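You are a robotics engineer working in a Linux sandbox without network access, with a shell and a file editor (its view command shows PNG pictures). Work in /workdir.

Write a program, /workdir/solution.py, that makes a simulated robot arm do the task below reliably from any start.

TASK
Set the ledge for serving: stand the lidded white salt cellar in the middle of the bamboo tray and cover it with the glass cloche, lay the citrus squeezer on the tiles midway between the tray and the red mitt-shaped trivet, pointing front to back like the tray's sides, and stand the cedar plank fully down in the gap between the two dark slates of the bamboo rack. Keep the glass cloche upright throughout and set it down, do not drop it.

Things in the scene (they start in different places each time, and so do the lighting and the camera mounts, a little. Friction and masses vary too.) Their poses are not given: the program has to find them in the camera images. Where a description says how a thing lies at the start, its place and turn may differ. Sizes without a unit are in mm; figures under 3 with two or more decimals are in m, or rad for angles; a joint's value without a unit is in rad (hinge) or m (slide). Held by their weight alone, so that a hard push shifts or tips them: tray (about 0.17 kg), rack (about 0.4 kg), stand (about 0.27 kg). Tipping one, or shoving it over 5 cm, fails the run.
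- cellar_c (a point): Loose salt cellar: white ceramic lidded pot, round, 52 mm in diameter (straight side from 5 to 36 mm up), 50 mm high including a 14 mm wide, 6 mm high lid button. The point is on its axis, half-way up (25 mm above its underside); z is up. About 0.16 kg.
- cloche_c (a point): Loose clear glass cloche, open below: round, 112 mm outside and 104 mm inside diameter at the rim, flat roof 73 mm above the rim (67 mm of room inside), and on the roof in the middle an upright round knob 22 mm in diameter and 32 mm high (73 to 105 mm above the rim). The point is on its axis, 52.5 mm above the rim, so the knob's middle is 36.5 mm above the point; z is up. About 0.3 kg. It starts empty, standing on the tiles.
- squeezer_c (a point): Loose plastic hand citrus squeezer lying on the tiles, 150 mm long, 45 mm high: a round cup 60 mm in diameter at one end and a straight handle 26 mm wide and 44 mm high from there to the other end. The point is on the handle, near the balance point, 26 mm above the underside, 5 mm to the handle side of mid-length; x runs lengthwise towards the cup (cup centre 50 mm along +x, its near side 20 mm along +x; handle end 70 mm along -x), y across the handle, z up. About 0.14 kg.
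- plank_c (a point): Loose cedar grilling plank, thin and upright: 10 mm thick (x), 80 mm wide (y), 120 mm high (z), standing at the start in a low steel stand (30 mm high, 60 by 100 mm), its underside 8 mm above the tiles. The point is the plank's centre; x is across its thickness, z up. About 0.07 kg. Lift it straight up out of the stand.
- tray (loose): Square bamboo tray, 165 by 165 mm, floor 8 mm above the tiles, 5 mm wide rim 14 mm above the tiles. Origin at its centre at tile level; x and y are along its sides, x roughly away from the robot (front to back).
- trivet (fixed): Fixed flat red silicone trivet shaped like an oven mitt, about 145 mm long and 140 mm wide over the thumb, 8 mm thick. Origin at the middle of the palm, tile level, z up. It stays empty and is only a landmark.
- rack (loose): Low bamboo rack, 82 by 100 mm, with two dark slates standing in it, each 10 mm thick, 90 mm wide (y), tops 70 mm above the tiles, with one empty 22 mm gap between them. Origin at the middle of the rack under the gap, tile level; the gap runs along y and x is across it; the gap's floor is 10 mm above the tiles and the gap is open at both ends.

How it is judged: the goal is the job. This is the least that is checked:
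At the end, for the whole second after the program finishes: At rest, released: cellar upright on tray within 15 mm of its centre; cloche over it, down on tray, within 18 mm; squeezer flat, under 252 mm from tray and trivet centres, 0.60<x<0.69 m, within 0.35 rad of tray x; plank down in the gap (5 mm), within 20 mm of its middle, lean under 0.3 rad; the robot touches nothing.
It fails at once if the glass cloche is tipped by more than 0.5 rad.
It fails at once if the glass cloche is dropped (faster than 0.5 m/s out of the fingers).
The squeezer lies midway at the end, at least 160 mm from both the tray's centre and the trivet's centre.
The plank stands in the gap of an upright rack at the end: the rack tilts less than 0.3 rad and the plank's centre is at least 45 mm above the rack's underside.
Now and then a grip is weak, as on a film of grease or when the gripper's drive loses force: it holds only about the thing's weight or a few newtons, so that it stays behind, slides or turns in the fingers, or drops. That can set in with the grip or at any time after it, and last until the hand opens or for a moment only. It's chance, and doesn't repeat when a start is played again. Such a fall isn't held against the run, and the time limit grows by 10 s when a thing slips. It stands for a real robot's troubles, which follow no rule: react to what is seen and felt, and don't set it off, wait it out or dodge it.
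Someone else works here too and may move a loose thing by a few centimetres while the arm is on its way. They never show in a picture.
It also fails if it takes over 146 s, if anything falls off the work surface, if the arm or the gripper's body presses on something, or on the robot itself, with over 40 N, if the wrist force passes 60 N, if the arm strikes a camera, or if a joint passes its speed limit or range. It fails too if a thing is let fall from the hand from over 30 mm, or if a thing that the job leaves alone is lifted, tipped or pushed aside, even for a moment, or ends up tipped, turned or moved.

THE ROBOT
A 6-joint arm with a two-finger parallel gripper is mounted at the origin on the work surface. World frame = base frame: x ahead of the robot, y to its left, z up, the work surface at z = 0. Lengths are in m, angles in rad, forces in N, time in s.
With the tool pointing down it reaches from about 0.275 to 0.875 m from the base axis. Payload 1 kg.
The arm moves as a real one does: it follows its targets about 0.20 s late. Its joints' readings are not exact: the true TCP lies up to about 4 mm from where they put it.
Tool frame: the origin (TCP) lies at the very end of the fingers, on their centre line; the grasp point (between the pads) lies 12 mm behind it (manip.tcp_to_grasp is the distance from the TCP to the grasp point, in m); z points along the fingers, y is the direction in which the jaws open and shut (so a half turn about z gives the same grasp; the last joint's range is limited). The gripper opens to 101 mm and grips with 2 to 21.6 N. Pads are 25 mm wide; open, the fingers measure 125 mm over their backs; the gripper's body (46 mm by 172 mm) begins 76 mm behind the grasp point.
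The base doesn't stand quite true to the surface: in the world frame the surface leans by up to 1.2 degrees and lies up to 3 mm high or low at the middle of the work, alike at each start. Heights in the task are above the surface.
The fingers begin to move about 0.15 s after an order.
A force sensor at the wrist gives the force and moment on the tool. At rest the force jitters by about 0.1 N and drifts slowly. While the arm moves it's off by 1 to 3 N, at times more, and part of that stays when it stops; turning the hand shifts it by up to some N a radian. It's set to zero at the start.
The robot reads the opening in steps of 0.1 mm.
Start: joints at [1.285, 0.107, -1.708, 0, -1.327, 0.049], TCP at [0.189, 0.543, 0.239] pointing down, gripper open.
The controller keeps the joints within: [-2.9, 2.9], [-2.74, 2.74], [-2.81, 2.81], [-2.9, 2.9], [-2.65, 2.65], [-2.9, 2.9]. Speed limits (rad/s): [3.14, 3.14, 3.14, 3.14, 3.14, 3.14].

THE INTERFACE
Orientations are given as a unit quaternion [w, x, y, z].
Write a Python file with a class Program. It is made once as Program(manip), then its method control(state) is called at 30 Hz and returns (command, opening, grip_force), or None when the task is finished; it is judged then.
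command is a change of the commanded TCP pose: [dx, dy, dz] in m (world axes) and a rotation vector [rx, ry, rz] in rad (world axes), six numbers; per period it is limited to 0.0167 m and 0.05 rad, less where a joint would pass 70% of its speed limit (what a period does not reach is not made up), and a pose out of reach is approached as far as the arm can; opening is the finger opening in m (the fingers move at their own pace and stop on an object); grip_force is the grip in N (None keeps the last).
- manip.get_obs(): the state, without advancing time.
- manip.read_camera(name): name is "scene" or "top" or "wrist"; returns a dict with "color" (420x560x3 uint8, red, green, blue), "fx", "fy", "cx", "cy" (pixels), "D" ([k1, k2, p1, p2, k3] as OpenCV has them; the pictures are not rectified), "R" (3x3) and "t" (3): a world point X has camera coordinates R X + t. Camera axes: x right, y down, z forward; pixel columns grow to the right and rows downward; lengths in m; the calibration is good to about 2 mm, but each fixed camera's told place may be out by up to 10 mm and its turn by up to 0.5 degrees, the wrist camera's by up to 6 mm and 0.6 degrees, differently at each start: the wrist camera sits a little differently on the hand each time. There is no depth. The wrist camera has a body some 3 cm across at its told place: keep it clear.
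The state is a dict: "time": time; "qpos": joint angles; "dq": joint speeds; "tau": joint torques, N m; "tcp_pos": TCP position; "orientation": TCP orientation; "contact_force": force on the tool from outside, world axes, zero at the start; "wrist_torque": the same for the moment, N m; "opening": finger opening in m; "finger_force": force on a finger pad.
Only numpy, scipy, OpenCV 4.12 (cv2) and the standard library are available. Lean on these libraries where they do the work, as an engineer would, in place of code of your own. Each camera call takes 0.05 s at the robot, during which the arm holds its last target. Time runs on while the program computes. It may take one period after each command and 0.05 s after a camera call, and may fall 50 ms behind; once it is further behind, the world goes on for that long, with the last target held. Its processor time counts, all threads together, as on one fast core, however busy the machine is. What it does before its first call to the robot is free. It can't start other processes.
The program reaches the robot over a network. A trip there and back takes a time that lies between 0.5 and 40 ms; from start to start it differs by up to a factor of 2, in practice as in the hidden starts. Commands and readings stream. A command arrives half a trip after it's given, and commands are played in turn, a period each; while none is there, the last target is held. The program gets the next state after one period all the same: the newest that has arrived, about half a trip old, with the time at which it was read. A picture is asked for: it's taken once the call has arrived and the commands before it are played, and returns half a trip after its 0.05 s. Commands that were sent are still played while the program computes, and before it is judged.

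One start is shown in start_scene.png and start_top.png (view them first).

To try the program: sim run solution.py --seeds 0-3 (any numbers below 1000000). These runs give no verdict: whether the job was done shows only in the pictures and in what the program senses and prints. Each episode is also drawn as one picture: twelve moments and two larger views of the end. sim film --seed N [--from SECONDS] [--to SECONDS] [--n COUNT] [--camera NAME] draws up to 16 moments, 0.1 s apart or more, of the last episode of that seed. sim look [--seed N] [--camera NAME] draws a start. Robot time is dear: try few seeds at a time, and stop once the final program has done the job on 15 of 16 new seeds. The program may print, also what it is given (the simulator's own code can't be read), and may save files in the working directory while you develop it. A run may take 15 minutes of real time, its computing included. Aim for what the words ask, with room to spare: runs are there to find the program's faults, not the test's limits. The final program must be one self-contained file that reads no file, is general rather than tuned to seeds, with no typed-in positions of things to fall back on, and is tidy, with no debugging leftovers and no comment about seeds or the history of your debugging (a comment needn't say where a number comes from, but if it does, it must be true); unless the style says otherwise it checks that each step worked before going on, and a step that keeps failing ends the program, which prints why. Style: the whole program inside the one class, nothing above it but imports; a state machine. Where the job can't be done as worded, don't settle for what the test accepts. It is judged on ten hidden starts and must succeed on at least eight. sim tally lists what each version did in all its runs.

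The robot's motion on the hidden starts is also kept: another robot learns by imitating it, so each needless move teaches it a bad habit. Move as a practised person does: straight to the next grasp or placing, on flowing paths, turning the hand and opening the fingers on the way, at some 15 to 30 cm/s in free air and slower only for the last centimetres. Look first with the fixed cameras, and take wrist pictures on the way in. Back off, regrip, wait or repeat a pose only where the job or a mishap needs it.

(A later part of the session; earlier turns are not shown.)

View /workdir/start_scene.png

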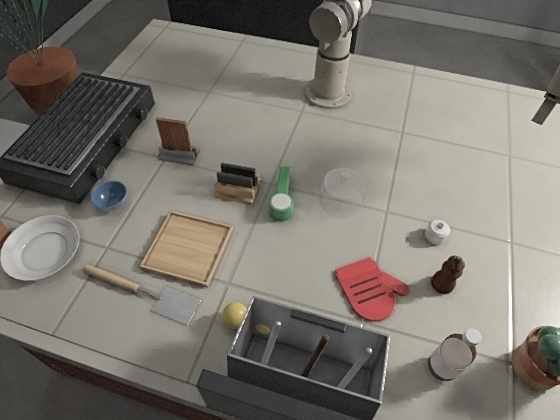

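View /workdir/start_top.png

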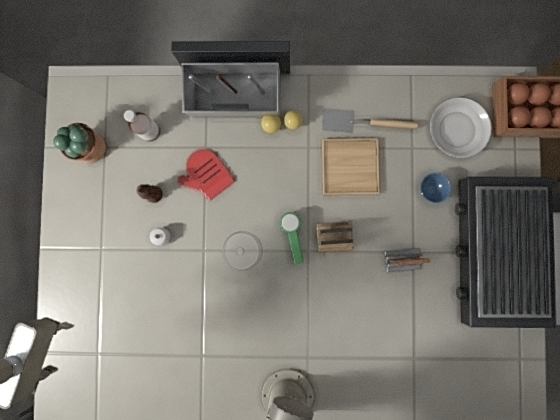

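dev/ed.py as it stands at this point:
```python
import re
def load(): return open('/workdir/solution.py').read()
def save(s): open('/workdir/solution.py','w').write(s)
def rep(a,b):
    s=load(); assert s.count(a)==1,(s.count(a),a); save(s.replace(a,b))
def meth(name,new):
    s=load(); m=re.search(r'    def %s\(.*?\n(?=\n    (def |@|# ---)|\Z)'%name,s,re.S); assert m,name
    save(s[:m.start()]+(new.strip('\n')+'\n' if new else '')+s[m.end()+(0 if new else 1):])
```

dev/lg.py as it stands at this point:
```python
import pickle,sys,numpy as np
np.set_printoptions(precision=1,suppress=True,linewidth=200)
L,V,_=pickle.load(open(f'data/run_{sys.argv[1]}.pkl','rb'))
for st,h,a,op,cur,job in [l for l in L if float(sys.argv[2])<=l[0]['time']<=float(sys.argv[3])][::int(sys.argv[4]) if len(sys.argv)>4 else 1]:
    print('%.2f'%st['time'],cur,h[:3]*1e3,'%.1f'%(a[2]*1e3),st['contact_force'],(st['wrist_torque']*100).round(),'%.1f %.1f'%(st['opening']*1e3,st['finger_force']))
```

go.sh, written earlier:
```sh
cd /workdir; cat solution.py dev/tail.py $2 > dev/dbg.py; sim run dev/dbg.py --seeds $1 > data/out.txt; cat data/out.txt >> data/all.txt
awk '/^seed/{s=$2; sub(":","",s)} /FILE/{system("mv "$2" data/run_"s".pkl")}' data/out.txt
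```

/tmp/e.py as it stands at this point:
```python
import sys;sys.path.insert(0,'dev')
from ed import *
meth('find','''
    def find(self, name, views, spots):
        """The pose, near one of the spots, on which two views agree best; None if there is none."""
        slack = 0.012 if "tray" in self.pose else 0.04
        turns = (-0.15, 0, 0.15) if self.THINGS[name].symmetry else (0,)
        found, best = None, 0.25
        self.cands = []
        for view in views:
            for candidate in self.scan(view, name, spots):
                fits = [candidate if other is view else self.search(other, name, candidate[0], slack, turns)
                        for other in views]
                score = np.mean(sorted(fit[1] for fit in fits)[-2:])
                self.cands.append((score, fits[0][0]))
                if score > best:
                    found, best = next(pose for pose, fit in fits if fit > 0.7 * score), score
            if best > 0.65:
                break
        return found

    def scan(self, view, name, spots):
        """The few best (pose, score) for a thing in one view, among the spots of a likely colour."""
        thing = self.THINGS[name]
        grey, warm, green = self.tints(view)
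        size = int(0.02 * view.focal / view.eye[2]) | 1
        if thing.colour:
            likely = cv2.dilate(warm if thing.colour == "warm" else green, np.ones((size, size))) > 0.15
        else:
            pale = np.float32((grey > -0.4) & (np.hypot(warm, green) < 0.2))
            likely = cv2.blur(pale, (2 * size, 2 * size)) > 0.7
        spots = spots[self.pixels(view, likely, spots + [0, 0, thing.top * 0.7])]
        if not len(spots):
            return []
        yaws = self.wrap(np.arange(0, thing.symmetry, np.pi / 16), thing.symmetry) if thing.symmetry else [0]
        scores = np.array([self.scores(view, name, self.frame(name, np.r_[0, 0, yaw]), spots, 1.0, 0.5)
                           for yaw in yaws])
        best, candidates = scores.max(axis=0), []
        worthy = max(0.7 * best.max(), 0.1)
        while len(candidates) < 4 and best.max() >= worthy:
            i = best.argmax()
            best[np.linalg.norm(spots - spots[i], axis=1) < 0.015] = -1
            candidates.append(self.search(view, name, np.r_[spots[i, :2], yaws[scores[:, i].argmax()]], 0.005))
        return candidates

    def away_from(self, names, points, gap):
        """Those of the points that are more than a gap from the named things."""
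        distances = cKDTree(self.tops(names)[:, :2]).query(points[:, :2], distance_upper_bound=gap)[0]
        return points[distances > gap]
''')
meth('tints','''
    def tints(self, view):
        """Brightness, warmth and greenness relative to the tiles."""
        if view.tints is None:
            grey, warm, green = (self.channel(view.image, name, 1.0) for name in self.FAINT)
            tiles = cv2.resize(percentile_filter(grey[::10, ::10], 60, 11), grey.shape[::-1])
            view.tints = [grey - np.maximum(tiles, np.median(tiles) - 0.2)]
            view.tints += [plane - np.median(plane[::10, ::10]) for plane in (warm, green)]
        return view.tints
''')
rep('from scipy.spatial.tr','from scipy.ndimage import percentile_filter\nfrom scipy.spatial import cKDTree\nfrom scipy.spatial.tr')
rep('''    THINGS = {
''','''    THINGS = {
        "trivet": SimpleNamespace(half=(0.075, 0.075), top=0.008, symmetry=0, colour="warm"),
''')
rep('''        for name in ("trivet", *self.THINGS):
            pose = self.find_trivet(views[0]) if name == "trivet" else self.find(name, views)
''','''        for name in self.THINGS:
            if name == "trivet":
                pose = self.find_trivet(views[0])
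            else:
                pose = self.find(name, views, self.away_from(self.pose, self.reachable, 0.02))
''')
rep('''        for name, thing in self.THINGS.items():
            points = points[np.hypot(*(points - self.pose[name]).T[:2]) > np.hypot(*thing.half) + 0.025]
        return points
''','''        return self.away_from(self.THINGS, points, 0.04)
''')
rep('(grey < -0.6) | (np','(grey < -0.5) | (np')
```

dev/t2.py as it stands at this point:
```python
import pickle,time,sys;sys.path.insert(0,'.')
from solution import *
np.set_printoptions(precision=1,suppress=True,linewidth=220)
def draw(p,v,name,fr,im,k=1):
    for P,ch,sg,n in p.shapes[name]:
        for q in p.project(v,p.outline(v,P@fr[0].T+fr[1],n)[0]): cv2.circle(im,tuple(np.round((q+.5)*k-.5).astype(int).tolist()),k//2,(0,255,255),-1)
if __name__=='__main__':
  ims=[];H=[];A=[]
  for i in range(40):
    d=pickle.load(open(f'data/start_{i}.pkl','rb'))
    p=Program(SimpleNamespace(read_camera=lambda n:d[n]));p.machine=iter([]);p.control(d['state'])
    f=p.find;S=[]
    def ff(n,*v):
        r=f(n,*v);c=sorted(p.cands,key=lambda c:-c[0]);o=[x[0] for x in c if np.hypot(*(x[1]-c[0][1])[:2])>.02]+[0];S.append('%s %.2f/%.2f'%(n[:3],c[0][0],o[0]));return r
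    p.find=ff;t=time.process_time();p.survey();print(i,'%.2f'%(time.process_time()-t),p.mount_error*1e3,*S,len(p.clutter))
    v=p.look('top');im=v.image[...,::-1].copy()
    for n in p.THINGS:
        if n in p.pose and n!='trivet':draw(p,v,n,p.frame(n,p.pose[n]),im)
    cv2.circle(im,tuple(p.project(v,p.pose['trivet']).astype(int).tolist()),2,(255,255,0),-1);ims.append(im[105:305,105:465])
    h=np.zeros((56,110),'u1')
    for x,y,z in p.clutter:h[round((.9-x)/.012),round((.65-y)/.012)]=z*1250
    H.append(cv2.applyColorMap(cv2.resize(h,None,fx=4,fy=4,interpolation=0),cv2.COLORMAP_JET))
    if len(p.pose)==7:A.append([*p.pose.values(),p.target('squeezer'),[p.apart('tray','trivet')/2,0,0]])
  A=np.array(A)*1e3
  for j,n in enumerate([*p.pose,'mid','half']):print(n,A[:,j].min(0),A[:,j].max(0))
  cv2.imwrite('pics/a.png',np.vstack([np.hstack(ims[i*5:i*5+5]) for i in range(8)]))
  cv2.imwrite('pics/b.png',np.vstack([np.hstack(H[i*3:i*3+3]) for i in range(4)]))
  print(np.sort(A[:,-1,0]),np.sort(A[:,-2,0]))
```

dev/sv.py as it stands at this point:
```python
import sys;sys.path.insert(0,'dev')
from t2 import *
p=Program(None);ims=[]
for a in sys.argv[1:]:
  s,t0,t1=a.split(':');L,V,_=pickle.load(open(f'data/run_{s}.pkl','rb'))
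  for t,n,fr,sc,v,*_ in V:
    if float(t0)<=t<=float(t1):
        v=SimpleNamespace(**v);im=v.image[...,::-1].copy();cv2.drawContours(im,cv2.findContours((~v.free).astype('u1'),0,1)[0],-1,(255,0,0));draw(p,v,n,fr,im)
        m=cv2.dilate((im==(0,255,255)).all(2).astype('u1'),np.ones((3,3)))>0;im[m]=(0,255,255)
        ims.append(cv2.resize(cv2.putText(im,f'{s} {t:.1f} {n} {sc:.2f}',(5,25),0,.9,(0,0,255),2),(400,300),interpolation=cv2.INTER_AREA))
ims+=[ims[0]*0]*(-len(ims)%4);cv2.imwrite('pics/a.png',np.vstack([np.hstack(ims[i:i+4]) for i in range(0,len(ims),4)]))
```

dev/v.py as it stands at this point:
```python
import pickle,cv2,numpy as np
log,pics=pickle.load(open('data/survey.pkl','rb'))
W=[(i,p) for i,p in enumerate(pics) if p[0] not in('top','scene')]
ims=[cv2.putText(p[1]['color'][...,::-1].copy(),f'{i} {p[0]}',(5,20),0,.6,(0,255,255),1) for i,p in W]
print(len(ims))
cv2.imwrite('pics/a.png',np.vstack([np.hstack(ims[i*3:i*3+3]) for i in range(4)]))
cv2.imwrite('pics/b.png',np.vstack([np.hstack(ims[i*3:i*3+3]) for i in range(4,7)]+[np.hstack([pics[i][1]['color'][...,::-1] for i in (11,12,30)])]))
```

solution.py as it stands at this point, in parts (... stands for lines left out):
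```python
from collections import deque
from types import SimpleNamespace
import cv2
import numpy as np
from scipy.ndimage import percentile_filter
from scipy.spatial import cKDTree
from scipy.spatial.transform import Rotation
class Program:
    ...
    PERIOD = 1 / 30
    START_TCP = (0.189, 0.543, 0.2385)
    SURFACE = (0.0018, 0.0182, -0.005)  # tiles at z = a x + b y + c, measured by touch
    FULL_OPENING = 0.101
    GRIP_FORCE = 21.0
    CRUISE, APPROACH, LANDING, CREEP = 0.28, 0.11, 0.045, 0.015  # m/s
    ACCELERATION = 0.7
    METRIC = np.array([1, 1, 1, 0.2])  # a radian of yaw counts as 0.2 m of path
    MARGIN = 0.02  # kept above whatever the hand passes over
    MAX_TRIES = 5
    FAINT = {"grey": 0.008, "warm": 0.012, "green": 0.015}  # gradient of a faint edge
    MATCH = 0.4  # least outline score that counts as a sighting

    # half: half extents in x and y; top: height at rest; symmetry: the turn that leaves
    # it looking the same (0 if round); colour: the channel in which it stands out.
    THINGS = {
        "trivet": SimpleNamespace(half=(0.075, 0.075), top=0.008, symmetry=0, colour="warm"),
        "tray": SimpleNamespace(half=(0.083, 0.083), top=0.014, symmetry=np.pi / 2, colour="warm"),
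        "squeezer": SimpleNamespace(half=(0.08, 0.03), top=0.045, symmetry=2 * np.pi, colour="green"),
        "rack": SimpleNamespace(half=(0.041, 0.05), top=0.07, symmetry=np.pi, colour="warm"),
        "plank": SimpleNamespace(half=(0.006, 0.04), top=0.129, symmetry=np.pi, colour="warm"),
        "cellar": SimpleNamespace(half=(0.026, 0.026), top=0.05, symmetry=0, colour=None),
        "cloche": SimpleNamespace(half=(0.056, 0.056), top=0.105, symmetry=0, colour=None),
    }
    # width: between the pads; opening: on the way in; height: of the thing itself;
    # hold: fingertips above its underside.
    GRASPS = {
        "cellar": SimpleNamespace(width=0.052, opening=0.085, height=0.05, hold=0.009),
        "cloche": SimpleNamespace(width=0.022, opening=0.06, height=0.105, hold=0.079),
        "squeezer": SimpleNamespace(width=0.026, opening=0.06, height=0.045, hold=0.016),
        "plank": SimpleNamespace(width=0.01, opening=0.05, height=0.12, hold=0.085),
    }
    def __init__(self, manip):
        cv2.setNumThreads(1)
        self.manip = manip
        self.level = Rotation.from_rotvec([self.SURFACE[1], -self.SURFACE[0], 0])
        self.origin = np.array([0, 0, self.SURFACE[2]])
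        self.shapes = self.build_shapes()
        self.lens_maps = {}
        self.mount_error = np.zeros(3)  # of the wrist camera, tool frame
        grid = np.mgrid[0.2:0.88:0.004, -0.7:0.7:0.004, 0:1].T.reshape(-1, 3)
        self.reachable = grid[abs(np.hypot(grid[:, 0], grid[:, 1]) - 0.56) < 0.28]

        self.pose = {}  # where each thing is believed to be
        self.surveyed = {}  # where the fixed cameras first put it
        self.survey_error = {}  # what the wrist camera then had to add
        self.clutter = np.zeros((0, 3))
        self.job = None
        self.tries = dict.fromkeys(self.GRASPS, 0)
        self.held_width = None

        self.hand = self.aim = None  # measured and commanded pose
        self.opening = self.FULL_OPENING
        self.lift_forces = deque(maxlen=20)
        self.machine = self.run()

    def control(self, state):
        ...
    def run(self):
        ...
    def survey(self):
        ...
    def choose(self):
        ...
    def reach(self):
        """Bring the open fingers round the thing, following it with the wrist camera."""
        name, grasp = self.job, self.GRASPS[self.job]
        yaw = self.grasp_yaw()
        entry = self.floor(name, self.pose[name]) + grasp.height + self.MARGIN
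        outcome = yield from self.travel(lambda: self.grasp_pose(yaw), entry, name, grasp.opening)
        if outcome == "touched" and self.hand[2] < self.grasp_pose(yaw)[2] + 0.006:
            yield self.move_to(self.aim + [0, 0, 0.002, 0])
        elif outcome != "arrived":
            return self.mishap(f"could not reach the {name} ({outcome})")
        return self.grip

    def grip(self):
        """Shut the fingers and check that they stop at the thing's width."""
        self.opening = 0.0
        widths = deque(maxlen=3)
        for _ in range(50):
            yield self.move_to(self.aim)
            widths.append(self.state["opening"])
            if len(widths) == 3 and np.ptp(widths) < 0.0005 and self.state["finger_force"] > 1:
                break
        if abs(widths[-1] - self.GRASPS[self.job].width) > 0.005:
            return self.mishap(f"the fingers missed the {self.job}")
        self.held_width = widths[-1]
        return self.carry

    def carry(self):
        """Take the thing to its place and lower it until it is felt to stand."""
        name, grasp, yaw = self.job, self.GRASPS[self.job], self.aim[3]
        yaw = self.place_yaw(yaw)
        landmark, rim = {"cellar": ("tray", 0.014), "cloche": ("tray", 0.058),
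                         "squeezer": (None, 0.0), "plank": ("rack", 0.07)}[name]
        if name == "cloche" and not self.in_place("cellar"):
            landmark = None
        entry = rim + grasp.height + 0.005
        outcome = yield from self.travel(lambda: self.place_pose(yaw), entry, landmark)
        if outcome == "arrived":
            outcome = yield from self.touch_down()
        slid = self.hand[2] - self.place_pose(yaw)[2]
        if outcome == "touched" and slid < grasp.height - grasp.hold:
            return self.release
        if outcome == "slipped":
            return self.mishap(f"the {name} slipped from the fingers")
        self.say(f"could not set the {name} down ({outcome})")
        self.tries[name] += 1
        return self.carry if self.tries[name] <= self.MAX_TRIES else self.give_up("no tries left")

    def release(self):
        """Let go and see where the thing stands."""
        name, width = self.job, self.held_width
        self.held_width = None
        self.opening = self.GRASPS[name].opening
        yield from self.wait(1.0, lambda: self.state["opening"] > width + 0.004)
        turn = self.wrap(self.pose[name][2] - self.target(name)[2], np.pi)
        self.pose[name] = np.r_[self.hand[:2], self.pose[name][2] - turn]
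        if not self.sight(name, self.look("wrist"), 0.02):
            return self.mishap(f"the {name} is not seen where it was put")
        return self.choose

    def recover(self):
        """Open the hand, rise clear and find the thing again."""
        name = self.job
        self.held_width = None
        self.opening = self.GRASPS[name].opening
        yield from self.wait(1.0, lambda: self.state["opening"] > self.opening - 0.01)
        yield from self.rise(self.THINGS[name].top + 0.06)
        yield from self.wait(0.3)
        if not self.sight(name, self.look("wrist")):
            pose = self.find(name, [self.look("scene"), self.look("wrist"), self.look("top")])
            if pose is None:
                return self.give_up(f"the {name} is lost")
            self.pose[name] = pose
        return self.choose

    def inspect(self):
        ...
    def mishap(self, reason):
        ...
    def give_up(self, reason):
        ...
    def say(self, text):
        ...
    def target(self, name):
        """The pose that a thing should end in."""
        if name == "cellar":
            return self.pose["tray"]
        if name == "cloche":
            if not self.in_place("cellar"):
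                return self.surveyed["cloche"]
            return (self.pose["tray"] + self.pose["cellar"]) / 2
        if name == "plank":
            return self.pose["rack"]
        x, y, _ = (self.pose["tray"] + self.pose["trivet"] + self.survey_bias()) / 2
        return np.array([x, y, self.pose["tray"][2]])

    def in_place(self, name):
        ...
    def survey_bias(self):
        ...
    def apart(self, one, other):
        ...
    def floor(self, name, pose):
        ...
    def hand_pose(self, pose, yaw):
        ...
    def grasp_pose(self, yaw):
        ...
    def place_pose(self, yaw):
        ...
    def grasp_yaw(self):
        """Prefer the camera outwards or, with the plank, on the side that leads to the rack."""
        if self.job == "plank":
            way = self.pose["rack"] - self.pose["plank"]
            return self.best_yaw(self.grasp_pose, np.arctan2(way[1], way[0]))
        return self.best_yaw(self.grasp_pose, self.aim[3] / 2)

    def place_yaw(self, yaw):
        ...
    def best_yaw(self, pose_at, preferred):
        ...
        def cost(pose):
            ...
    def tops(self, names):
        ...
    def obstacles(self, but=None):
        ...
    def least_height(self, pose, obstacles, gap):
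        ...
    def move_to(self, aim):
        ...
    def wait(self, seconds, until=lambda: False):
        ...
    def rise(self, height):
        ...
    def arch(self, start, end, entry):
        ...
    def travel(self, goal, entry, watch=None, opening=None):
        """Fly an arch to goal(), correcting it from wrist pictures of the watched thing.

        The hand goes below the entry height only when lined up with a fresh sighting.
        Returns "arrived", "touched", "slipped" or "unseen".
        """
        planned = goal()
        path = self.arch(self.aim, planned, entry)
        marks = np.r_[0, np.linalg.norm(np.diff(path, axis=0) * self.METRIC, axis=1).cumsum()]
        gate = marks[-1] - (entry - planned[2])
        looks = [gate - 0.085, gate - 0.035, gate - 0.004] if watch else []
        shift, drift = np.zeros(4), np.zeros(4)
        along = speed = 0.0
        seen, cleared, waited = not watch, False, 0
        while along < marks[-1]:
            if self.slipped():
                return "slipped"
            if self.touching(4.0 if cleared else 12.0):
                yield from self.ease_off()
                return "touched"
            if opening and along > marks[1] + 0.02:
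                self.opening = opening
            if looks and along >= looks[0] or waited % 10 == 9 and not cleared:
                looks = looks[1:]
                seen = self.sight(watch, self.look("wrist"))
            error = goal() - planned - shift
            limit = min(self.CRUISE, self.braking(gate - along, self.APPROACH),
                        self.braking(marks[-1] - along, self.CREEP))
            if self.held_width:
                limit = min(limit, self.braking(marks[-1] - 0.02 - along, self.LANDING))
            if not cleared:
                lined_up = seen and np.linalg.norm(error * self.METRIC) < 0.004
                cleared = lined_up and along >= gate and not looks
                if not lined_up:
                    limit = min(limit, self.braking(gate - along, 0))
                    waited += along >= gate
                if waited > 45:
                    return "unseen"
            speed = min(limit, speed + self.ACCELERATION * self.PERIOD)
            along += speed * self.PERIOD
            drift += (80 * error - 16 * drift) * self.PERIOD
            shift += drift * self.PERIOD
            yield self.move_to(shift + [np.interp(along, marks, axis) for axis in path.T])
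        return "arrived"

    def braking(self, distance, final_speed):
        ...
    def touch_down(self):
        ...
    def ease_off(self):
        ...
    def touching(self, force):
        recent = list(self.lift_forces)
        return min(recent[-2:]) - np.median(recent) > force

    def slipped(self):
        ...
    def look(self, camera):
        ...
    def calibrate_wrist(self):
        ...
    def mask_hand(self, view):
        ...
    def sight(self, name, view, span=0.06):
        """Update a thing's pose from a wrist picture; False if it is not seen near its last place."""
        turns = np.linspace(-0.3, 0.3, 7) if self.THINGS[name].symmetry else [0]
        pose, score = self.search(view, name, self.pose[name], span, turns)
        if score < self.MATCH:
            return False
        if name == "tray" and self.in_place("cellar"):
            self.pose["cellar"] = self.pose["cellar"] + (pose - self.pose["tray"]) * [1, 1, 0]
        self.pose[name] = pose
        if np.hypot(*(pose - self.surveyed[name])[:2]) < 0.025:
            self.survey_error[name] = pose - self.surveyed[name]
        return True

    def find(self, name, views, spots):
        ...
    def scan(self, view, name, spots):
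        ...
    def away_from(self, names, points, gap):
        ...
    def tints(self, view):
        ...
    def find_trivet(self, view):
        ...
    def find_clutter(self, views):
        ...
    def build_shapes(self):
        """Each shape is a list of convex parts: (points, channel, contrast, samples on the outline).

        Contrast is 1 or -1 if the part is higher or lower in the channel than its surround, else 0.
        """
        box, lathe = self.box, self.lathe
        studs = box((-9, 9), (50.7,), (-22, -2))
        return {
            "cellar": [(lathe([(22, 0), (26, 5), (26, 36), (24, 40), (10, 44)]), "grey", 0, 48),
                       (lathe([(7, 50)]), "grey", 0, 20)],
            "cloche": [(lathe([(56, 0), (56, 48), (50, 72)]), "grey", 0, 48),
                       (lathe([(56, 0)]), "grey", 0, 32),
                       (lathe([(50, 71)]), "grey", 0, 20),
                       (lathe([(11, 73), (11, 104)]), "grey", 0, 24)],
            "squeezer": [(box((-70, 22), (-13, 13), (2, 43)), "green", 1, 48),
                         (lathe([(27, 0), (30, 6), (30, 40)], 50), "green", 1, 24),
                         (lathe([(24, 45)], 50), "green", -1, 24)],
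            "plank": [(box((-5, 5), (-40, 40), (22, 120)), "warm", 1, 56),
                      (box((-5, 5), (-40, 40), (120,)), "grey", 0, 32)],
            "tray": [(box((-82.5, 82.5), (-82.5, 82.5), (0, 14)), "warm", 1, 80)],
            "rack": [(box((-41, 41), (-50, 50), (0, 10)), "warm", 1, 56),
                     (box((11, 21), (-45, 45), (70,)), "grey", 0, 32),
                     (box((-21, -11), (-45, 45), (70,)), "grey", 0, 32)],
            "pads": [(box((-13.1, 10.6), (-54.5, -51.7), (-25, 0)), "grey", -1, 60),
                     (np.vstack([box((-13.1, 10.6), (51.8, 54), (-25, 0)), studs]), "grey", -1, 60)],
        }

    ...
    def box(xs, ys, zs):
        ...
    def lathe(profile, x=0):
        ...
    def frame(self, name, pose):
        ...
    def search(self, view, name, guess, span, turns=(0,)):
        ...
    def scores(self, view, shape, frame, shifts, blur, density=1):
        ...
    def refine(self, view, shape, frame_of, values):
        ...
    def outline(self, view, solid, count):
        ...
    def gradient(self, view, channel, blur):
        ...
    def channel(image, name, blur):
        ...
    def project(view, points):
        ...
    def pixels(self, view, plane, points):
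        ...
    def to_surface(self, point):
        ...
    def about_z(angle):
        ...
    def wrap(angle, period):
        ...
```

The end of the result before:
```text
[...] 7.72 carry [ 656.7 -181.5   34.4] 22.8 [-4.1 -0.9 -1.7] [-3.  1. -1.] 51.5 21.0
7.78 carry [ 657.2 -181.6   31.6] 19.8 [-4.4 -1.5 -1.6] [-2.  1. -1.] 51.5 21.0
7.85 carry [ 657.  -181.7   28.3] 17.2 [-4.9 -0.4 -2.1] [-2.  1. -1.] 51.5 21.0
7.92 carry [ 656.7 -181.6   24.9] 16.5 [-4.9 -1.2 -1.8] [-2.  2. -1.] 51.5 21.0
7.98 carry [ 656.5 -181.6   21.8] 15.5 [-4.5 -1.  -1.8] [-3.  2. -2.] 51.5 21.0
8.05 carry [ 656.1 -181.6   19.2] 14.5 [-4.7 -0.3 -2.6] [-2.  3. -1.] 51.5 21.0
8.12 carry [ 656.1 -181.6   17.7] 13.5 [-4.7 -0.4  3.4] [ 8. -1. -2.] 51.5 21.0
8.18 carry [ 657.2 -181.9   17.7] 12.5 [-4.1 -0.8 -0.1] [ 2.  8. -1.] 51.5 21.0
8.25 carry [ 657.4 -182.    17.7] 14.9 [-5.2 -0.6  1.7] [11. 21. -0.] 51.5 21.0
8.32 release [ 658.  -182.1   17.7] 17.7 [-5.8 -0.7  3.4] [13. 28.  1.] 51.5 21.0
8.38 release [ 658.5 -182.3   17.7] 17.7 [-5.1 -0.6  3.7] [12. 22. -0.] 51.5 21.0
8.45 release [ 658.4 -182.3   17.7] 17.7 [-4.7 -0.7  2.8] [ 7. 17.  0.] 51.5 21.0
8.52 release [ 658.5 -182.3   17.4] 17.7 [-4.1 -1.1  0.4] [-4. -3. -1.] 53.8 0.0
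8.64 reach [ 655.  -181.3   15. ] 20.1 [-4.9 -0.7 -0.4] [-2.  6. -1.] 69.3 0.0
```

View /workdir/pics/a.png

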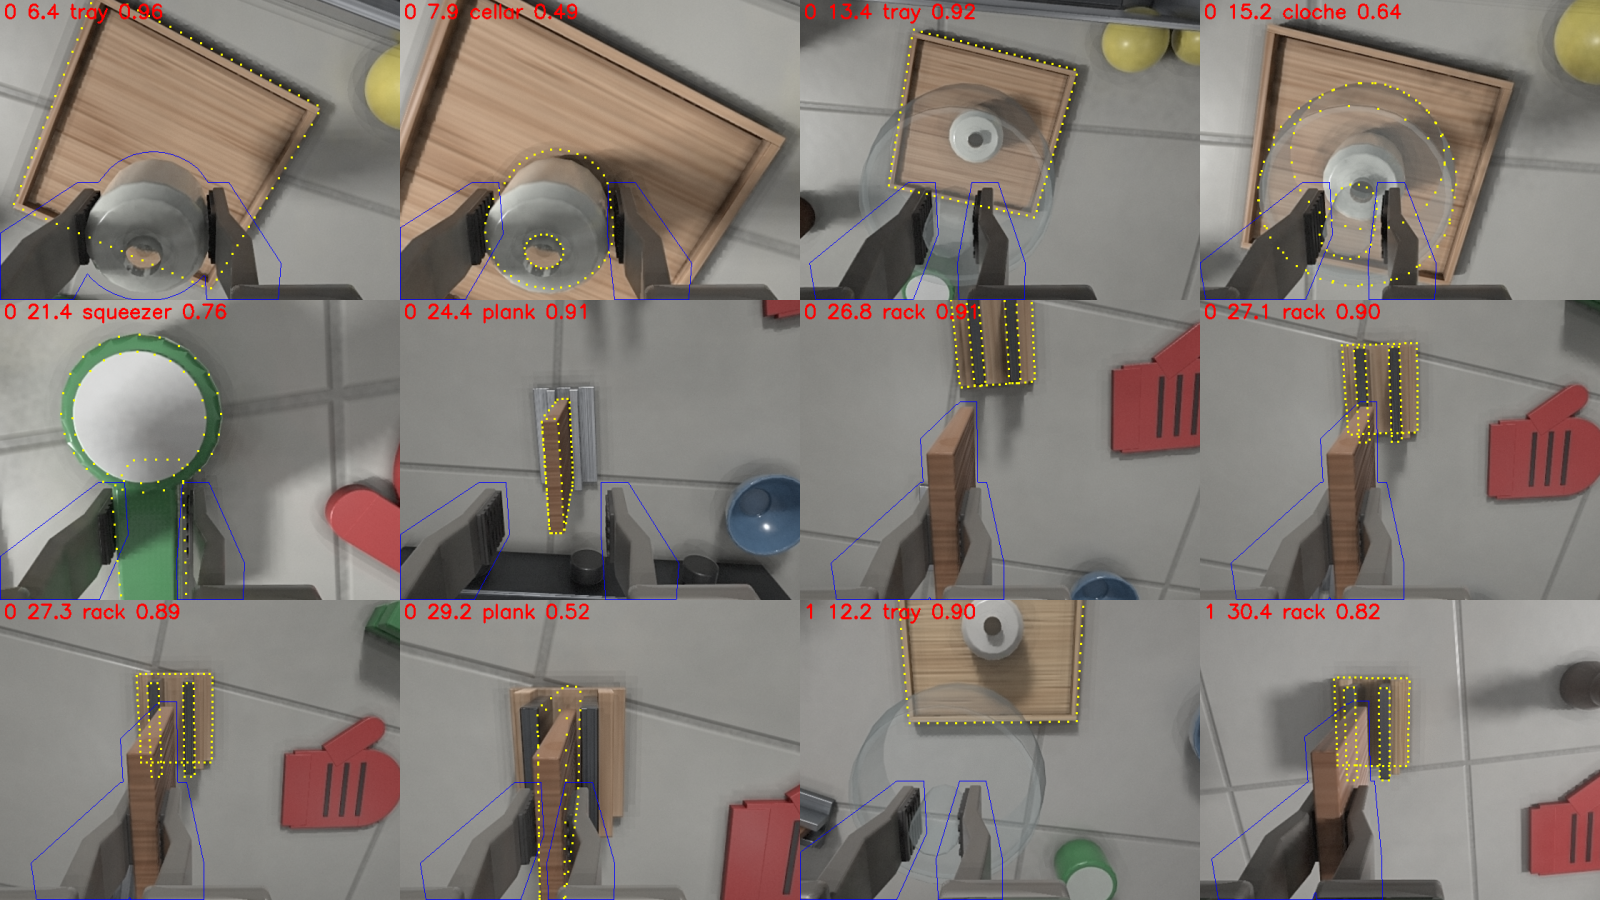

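```bash
cd /workdir; cat > /tmp/e.py <<'E'
import sys;sys.path.insert(0,'dev')
from ed import *
meth('release','''
    def release(self):
        """Let go. Where the thing really stands is checked as the hand leaves it."""
        name, width = self.job, self.held_width
        self.held_width = None
        self.opening = self.GRASPS[name].opening
        self.pose[name] = np.r_[self.hand[:2], self.hand[3] + self.held_turn]
        self.unchecked = name
        yield from self.wait(1.0, lambda: self.state["opening"] > width + 0.002)
        return self.choose
''')
rep('''        self.held_width = widths[-1]
''','''        self.held_width, self.held_turn = widths[-1], self.pose[self.job][2] - self.hand[3]
''')
rep('''        self.held_width = None

''','''        self.held_width = self.held_turn = None
        self.unchecked = None  # a thing that was put down and has not been looked at since

''')
rep('''            if opening and along >''','''            if self.unchecked and self.hand[2] > self.THINGS[self.unchecked].top + 0.012:
                name, self.unchecked = self.unchecked, None
                if not (self.sight(name, self.look("wrist"), 0.03) and self.in_place(name)):
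                    self.job = name
                    return "not where it was put"
            if opening and along >''')
rep('''        x, y, _ = (self.pose["tray"] + self.pose["trivet"] + self.survey_bias()) / 2
        return np.array([x, y, self.pose["tray"][2]])
''','''        return self.midway()

    def midway(self):
        """The free place nearest the middle that is as far from the tray as from the trivet."""
        tray, trivet = self.pose["tray"], self.pose["trivet"] + self.survey_bias()
        middle, between = (tray + trivet) / 2, tray - trivet
        xs = np.clip(middle[0] + np.arange(0, 0.08, 0.004), *self.SQUEEZER_BAND)
        places = np.c_[xs, middle[1] - (xs - middle[0]) * between[0] / between[1], np.full(len(xs), tray[2])]
        around = (self.tops(["rack", "stand"]) - places[:, None]) @ self.about_z(tray[2])
        crowded = (abs(around[..., :2]) < [0.083, 0.035]).all(axis=2).sum(axis=1)
        return places[crowded.argmin()]
''')
rep('''    MAX_TRIES = 5
''','''    MAX_TRIES = 5
    SQUEEZER_BAND = (0.609, 0.681)  # the x range that the task allows, less a margin
''')
rep('''        "cellar": SimpleNamespace(half''','''        "stand": SimpleNamespace(half=(0.03, 0.05), top=0.03, symmetry=np.pi, colour=None),
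        "cellar": SimpleNamespace(half''')
rep('''                pose = self.find_trivet(views[0])
''','''                pose = self.find_trivet(views[0])
            elif name == "stand":
                pose = self.pose["plank"]
''')
rep('''        self.pose[name] = pose
        if np.hypot''','''        if name == "plank" and self.tries[name] == 1 and self.apart("plank", "stand") < 0.01:
            self.pose["stand"] = pose
        self.pose[name] = pose
        if np.hypot''')
rep('self.best_yaw(self.grasp_pose, self.aim[3] / 2)','self.best_yaw(self.grasp_pose, self.pose["tray"][2])')
meth('place_yaw','')
rep('''        name, grasp, yaw = self.job, self.GRASPS[self.job], self.aim[3]
        yaw = self.place_yaw(yaw)
''','''        name, grasp = self.job, self.GRASPS[self.job]
        yaw = self.best_yaw(self.place_pose, self.aim[3])
''')
rep('min(recent[-2:])','np.mean(recent[-2:])')
rep('''(50, 72)]), "grey", 0, 48),
                       (lathe([(56, 0)]), "grey", 0, 32),
                       (lathe([(50, 71)]), "grey", 0, 20),
''','''(50, 72)]), "grey", 0, 72),
                       (lathe([(56, 0), (56, 48), (50, 72)]), "warm", -1, 24),
                       (lathe([(56, 0)]), "grey", 0, 20),
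''')
rep('"grey": 0.008','"grey": 0.0055')
rep('''(22, 120)), "warm", 1, 56),
                      (box((-5, 5), (-40, 40), (120,)), "grey", 0, 32)''','''(22, 120)), "warm", 1, 48),
                      (box((-5, 5), (-40, 40), (120,)), "grey", 0, 44)''')
E
python3 /tmp/e.py; sed -i 's/len(p.pose)==7/len(p.pose)==8/; s/n!=.trivet.:/n in p.shapes:/' dev/t2.py; OPENBLAS_NUM_THREADS=1 python3 dev/t2.py | sed 's/\[.*\] tra.*cel/ cel/' | head -50 | paste - - ; sh dev/go.sh 2-7; grep -v -e ' see ' -e '->' -e FILE -e drawn data/out.txt; grep -e '^seed.*ran' -e 'sc 0.[0-5]' -e 'sc -' data/out.txt
```

```text
0 0.93  cel 0.67/0.00 clo 0.64/0.00 585	1 0.96  cel 0.68/0.35 clo 0.58/0.33 695
2 0.68  cel 0.58/0.34 clo 0.73/0.00 819	3 1.21  cel 0.59/0.35 clo 0.40/0.27 759
4 1.18  cel 0.58/0.32 clo 0.58/0.29 675	5 1.23  cel 0.85/0.00 clo 0.54/0.30 739
6 1.12  cel 0.58/0.33 clo 0.59/0.00 623	7 1.02  cel 0.66/0.00 clo 0.55/0.00 723
8 1.38  cel 0.60/0.33 clo 0.47/0.23 583	9 1.00  cel 0.59/0.36 clo 0.61/0.00 749
10 1.17  cel 0.56/0.38 clo 0.57/0.25 685	11 1.03  cel 0.59/0.27 clo 0.55/0.23 668
12 0.88  cel 0.77/0.40 clo 0.63/0.07 676	13 0.75  cel 0.71/0.00 clo 0.69/0.00 589
14 0.83  cel 0.72/0.00 clo 0.63/0.00 733	15 0.78  cel 0.67/0.24 clo 0.65/0.17 601
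16 0.87  cel 0.69/0.00 clo 0.56/0.28 653	17 0.88  cel 0.62/0.32 clo 0.67/0.00 712
18 1.00  cel 0.64/0.37 clo 0.34/0.25 725	19 0.56  cel 0.67/0.00 clo 0.70/0.00 728
20 0.93  cel 0.62/0.00 clo 0.54/0.00 519	21 1.03  cel 0.77/0.00 clo 0.52/0.00 684
22 0.84  cel 0.54/0.25 clo 0.65/0.00 615	23 0.70  cel 0.45/0.28 clo 0.66/0.00 701
24 0.94  cel 0.55/0.31 clo 0.61/0.00 747	25 0.70  cel 0.66/0.35 clo 0.44/0.30 687
26 1.13  cel 0.71/0.18 clo 0.67/0.00 717	27 1.18  cel 0.62/0.23 clo 0.61/0.00 694
28 0.93  cel 0.65/0.28 clo 0.70/0.00 681	29 0.94  cel 0.59/0.39 clo 0.44/0.27 638
30 1.00  cel 0.72/0.37 clo 0.35/0.27 622	31 0.88  cel 0.69/0.41 clo 0.59/0.00 646
32 0.76  cel 0.63/0.24 clo 0.63/0.00 795	33 0.89  cel 0.58/0.27 clo 0.62/0.00 729
34 0.67  cel 0.54/0.29 clo 0.67/0.00 649	35 1.00  cel 0.68/0.00 clo 0.63/0.00 685
36 0.76  cel 0.65/0.00 clo 0.58/0.00 681	37 0.95  cel 0.68/0.00 clo 0.47/0.27 673
38 0.66  cel 0.66/0.00 clo 0.56/0.23 707	39 0.78  cel 0.53/0.33 clo 0.67/0.00 619
trivet [ 576.4 -255.6    0. ] [690.1 267.5   0. ]	tray [ 566.3 -283.7 -157.5] [698.6 264.4 136.8]
squeezer [ 328.2 -421.  -574.1] [484.2 414.2 663.4]	rack [ 346.1 -365.3 -347.3] [507.4 416.5 348.4]
plank [ 350.7 -403.4 -451.2] [505.  422.  335.8]	stand [ 350.7 -403.4 -451.2] [505.  422.  335.8]
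cellar [ 341.6 -432.    -0. ] [494.8 413.2   0. ]	cloche [ 358.9 -396.1   -0. ] [509.5 423.8   0. ]
mid [ 609.   -40.2 -157.5] [674.6  53.7 136.8]	half [163.2   0.    0. ] [252.6   0.    0. ]
seed 2: ran (30.98 s, 0.76 s of it while the program computed)
  peaks (forces smoothed over 0.04 s; joint_speed as a share of its limit): {'wrist_N': 6.82, 'joint_speed': 0.37}; upsets: ['cellar was moved 19 mm at 2.5 s']
  printed:
     29.6 s: the ledge is set
seed 3: ran (32.82 s, 0.78 s of it while the program computed)
  peaks (forces smoothed over 0.04 s; joint_speed as a share of its limit): {'wrist_N': 7.26, 'joint_speed': 0.38}; upsets: ['cellar was moved 25 mm at 2.9 s']
  printed:
     31.4 s: the ledge is set
seed 4: ran (35.08 s, 0.56 s of it while the program computed)
  peaks (forces smoothed over 0.04 s; joint_speed as a share of its limit): {'wrist_N': 6.48, 'joint_speed': 0.36}
  printed:
     33.7 s: the ledge is set
seed 5: ran (34.42 s, 0.52 s of it while the program computed)
  peaks (forces smoothed over 0.04 s; joint_speed as a share of its limit): {'wrist_N': 5.53, 'joint_speed': 0.35}
  printed:
     33.0 s: the ledge is set
seed 6: ran (38.1 s, 0.47 s of it while the program computed)
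  peaks (forces smoothed over 0.04 s; joint_speed as a share of its limit): {'wrist_N': 5.82, 'joint_speed': 0.41}
  printed:
     21.3 s: the squeezer slipped from the fingers
     36.7 s: the ledge is set
seed 7: ran (32.46 s, 0.63 s of it while the program computed)
  peaks (forces smoothed over 0.04 s; joint_speed as a share of its limit): {'wrist_N': 7.03, 'joint_speed': 0.43}
  printed:
     31.0 s: the ledge is set
6 run
seed 2: ran (30.98 s, 0.76 s of it while the program computed)
seed 3: ran (32.82 s, 0.78 s of it while the program computed)
     15.9 s:    see cloche [ 600.3 -213.1    0.6] d [-0.1 -0.1 -0. ] sc 0.54 z 118
seed 4: ran (35.08 s, 0.56 s of it while the program computed)
      6.5 s:    see tray [ 682.5  215.8 -125.7] d [5.7 3.1 4.5] sc 0.41 z 112
seed 5: ran (34.42 s, 0.52 s of it while the program computed)
      6.6 s:    see tray [ 657.5 -183.8  -75. ] d [ 1.3 -2.8 -7.1] sc 0.48 z 107
     26.1 s:    see plank [477.1  35.2 260. ] d [ 1.2 -7.5 27.9] sc 0.31 z 170
seed 6: ran (38.1 s, 0.47 s of it while the program computed)
     17.4 s:    see cloche [651.3 254.3   0.1] d [0.1 0.6 0. ] sc 0.59 z 118
     29.8 s:    see plank [ 388.   351.2 -248.8] d [ 5.6  1.7 19.5] sc 0.33 z 187
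seed 7: ran (32.46 s, 0.63 s of it while the program computed)
      4.4 s:    see cellar [ 386.2 -314.7    0. ] d [2.6 2.9 0. ] sc 0.55 z 133
     16.4 s:    see cloche [ 648.7 -222.4    0.4] d [-0.3 -0.7 -0. ] sc 0.55 z 118
```

```bash
cd /workdir; cat > dev/ends.py <<'E'
import sys,cv2,numpy as np,re
fs=re.findall(r'seed (\d+) drawn, picture: (\S+)',open('data/out.txt').read())
ims=[]
for s,f in fs:
    im=cv2.imread(f)[675:];ims.append(cv2.putText(np.hstack([cv2.resize(im[60:400,150:380],(180,270)),im[90:360,680:1100]]),s,(5,25),0,.9,(0,0,255),2))
ims+=[ims[0]*0]*(-len(ims)%3);cv2.imwrite('pics/e.png',np.vstack([np.hstack(ims[i:i+3]) for i in range(0,len(ims),3)]))
E
cat > dev/weak.py <<'E'
import pickle,sys,numpy as np
for s in sys.argv[1:]:
    L,V,_=pickle.load(open(f'data/run_{s}.pkl','rb'));on=False
    for st,h,a,op,cur,job in L:
        w=cur=='carry' and st['finger_force']<17
        if w!=on:print(s,job,'weak' if w else 'end',cur,'%.2f'%st['time'],(h*1e3).round(),'%.1f'%st['finger_force'])
        on=w
E
cat > dev/traj.py <<'E'
import pickle,sys,numpy as np,cv2
ims=[]
for s in sys.argv[1:]:
    L,V,_=pickle.load(open(f'data/run_{s}.pkl','rb'));t=np.array([l[0]['time'] for l in L]);H=np.array([l[1] for l in L]);op=np.array([l[0]['opening'] for l in L])
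    v=np.linalg.norm(H[2:,:3]-H[:-2,:3],axis=1)/(t[2:]-t[:-2]);im=np.full((360,1700,3),255,'u1')
    for y in (0,.1,.2,.3):cv2.line(im,(0,int(350-y*1e3)),(1700,int(350-y*1e3)),(200,200,200))
    for tt,y,c in((t[1:-1],v,(0,0,255)),(t,H[:,2],(255,0,0)),(t,op,(0,150,0)),(t,H[:,3]/20+.1,(0,0,0))):cv2.polylines(im,[np.c_[tt*1690/t[-1],350-y*1e3].astype('i4')],0,c,1,16)
    ims.append(im)
cv2.imwrite('pics/b.png',np.vstack(ims))
E
python3 dev/ends.py; python3 dev/weak.py 0 1 2 3 4 5 6 7; python3 dev/lg.py 6 20.5 21.4; python3 dev/traj.py 2 3 5; grep -A7 '^seed [23]: ran' data/out.txt
```

View /workdir/pics/e.png

View /workdir/pics/b.png

```text
1 squeezer weak carry 17.69 [ 372. -324.   17.  259.] 15.7
1 squeezer end recover 18.06 [ 370. -322.   46.  259.] 0.0
2 squeezer weak carry 19.27 [ 526.  -68.  198. -187.] 14.0
2 squeezer end carry 19.34 [ 539.  -55.  199. -179.] 21.0
3 plank weak carry 29.57 [ 460.  166.  150. 1512.] 15.7
3 plank end carry 29.67 [ 460.  166.  139. 1512.] 21.0
4 squeezer weak carry 22.07 [621.  73. 196. -95.] 13.6
4 squeezer end carry 22.11 [627.  65. 197. -99.] 21.0
6 squeezer weak carry 21.01 [ 452. -209.   17.  136.] 8.9
6 squeezer end recover 21.34 [ 450. -208.   46.  136.] 0.0
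20.51 grip [ 451.4 -209.2   18.6] 16.0 [ 2.  -3.2 -0.2] [-13.  -6.  14.] 59.9 0.0
20.54 grip [ 451.6 -209.2   18. ] 16.0 [ 2.1 -3.8  0.3] [-13.  -6.  14.] 57.6 0.0
20.57 grip [ 451.9 -209.3   17.7] 16.0 [ 2.7 -3.8  0.4] [-14.  -7.  15.] 54.2 0.0
20.61 grip [ 452.1 -209.5   17.4] 16.0 [ 1.9 -3.7  0.2] [-14.  -7.  14.] 50.0 0.0
20.64 grip [ 452.2 -209.5   17.3] 16.0 [ 2.2 -3.7  0.1] [-13.  -7.  15.] 45.6 0.0
20.68 grip [ 452.3 -209.5   17.1] 16.0 [ 2.1 -3.7  0. ] [-13.  -6.  14.] 41.0 0.0
20.71 grip [ 452.3 -209.5   17. ] 16.0 [ 2.3 -3.7  0. ] [-14.  -7.  15.] 36.3 0.0
20.74 grip [ 452.2 -209.5   16.8] 16.0 [ 2.6 -3.6 -0.1] [-14.  -7.  14.] 31.6 0.0
20.77 grip [ 452.1 -209.3   16.7] 16.0 [ 2.5 -3.3  0.3] [-7. -6. 13.] 26.9 0.0
20.81 grip [ 452.1 -209.4   16.7] 16.0 [ 2.3 -3.7  0.6] [-9. -3. 14.] 25.9 20.9
20.84 grip [ 452.1 -209.4   16.7] 16.0 [ 2.3 -3.5  0.6] [-5. -4. 16.] 25.9 20.9
20.88 carry [ 452.1 -209.4   16.7] 16.8 [ 2.1 -3.5  0.8] [-5. -2. 15.] 25.9 20.9
20.91 carry [ 452.1 -209.3   16.7] 18.3 [ 1.9 -3.5  0.9] [-5. -1. 15.] 25.9 20.9
20.94 carry [ 452.1 -209.4   16.7] 20.7 [ 2.1 -3.3  1.1] [-3. -1. 15.] 25.9 20.9
20.98 carry [ 452.1 -209.4   16.7] 23.8 [ 2.1 -3.4  1. ] [-5.  1. 15.] 25.9 20.9
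21.01 carry [ 452.1 -209.4   16.7] 27.7 [ 2.1 -3.7  0.8] [-5. -4. 14.] 25.9 8.9
21.04 carry [ 452.1 -209.3   16.7] 32.3 [ 2.7 -3.7 -0.3] [-11. -13.  15.] 25.9 4.1
21.07 carry [ 451.7 -209.2   17. ] 37.8 [ 3.3 -4.2 -1.2] [-18. -13.  14.] 25.9 3.4
21.11 carry [ 450.7 -208.9   17.9] 44.0 [ 2.5 -4.4 -0.6] [-16.  -8.  14.] 25.9 3.3
21.14 carry [ 449.9 -208.6   19.6] 51.0 [ 1.8 -3.8 -1.2] [-16.  -6.  15.] 25.9 3.2
21.18 carry [ 449.6 -208.3   22. ] 58.8 [ 2.1 -3.9 -1.9] [-16.  -7.  14.] 25.9 3.2
21.21 carry [ 449.5 -208.2   25.2] 67.3 [ 2.3 -3.4 -1.9] [-17.  -8.  14.] 25.9 3.2
21.24 carry [ 449.3 -208.1   29.2] 76.7 [ 2.2 -2.8 -1.6] [-17.  -6.  14.] 25.9 3.2
21.27 carry [ 449.4 -208.1   34.1] 85.9 [ 2.4 -2.8 -2. ] [-17.  -6.  14.] 25.9 3.2
21.31 carry [ 449.8 -208.    39.9] 94.5 [ 2.7 -3.  -1.6] [-15.  -7.  14.] 25.9 3.2
21.34 recover [ 450.2 -208.    46.4] 94.5 [ 2.1 -2.5 -0.5] [-14.  -7.  14.] 20.4 0.0
21.38 recover [ 450.5 -208.1   53.5] 94.5 [ 3.6 -3.  -0.6] [-13.  -7.  13.] 11.3 0.0
seed 2: ran (30.98 s, 0.76 s of it while the program computed)
  peaks (forces smoothed over 0.04 s; joint_speed as a share of its limit): {'wrist_N': 6.82, 'joint_speed': 0.37}; upsets: ['cellar was moved 19 mm at 2.5 s']
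  printed:
      2.9 s:    see cellar [440.9 354.7   0. ] d [  6.1 -17.9   0. ] sc 0.86 z 145
      3.2 s:    see cellar [440.3 355.7   0. ] d [-0.6  1.   0. ] sc 0.89 z 127
      3.4 s:    see cellar [439.8 356.8   0. ] d [-0.5  1.1  0. ] sc 0.88 z 101
      4.1 s: -> grip cellar hand [ 439.8  356.6   22.6 -885.4] aim-hand [  0.    0.2 -13.6  -0.2] op 85.0
      5.7 s:    see tray [ 603.1  212.4 -131.9] d [-12.1  -3.8   3.7] sc 0.64 z 110
--
seed 3: ran (32.82 s, 0.78 s of it while the program computed)
  peaks (forces smoothed over 0.04 s; joint_speed as a share of its limit): {'wrist_N': 7.26, 'joint_speed': 0.38}; upsets: ['cellar was moved 25 mm at 2.9 s']
  printed:
      3.5 s:    see cellar [458.5 -16.1   0. ] d [-16.7  26.1   0. ] sc 0.81 z 141
      3.8 s:    see cellar [458.9 -16.3   0. ] d [ 0.4 -0.3  0. ] sc 0.77 z 125
      4.1 s:    see cellar [458.9 -16.6   0. ] d [-0.  -0.2  0. ] sc 0.77 z 97
      4.8 s: -> grip cellar hand [458.7 -16.5  20.5  21.8] aim-hand [  0.3  -0.  -11.5  -0.7] op 85.0
      6.5 s:    see tray [ 599.6 -211.8   16.9] d [-4.1 12.7 -4.3] sc 0.81 z 110
```

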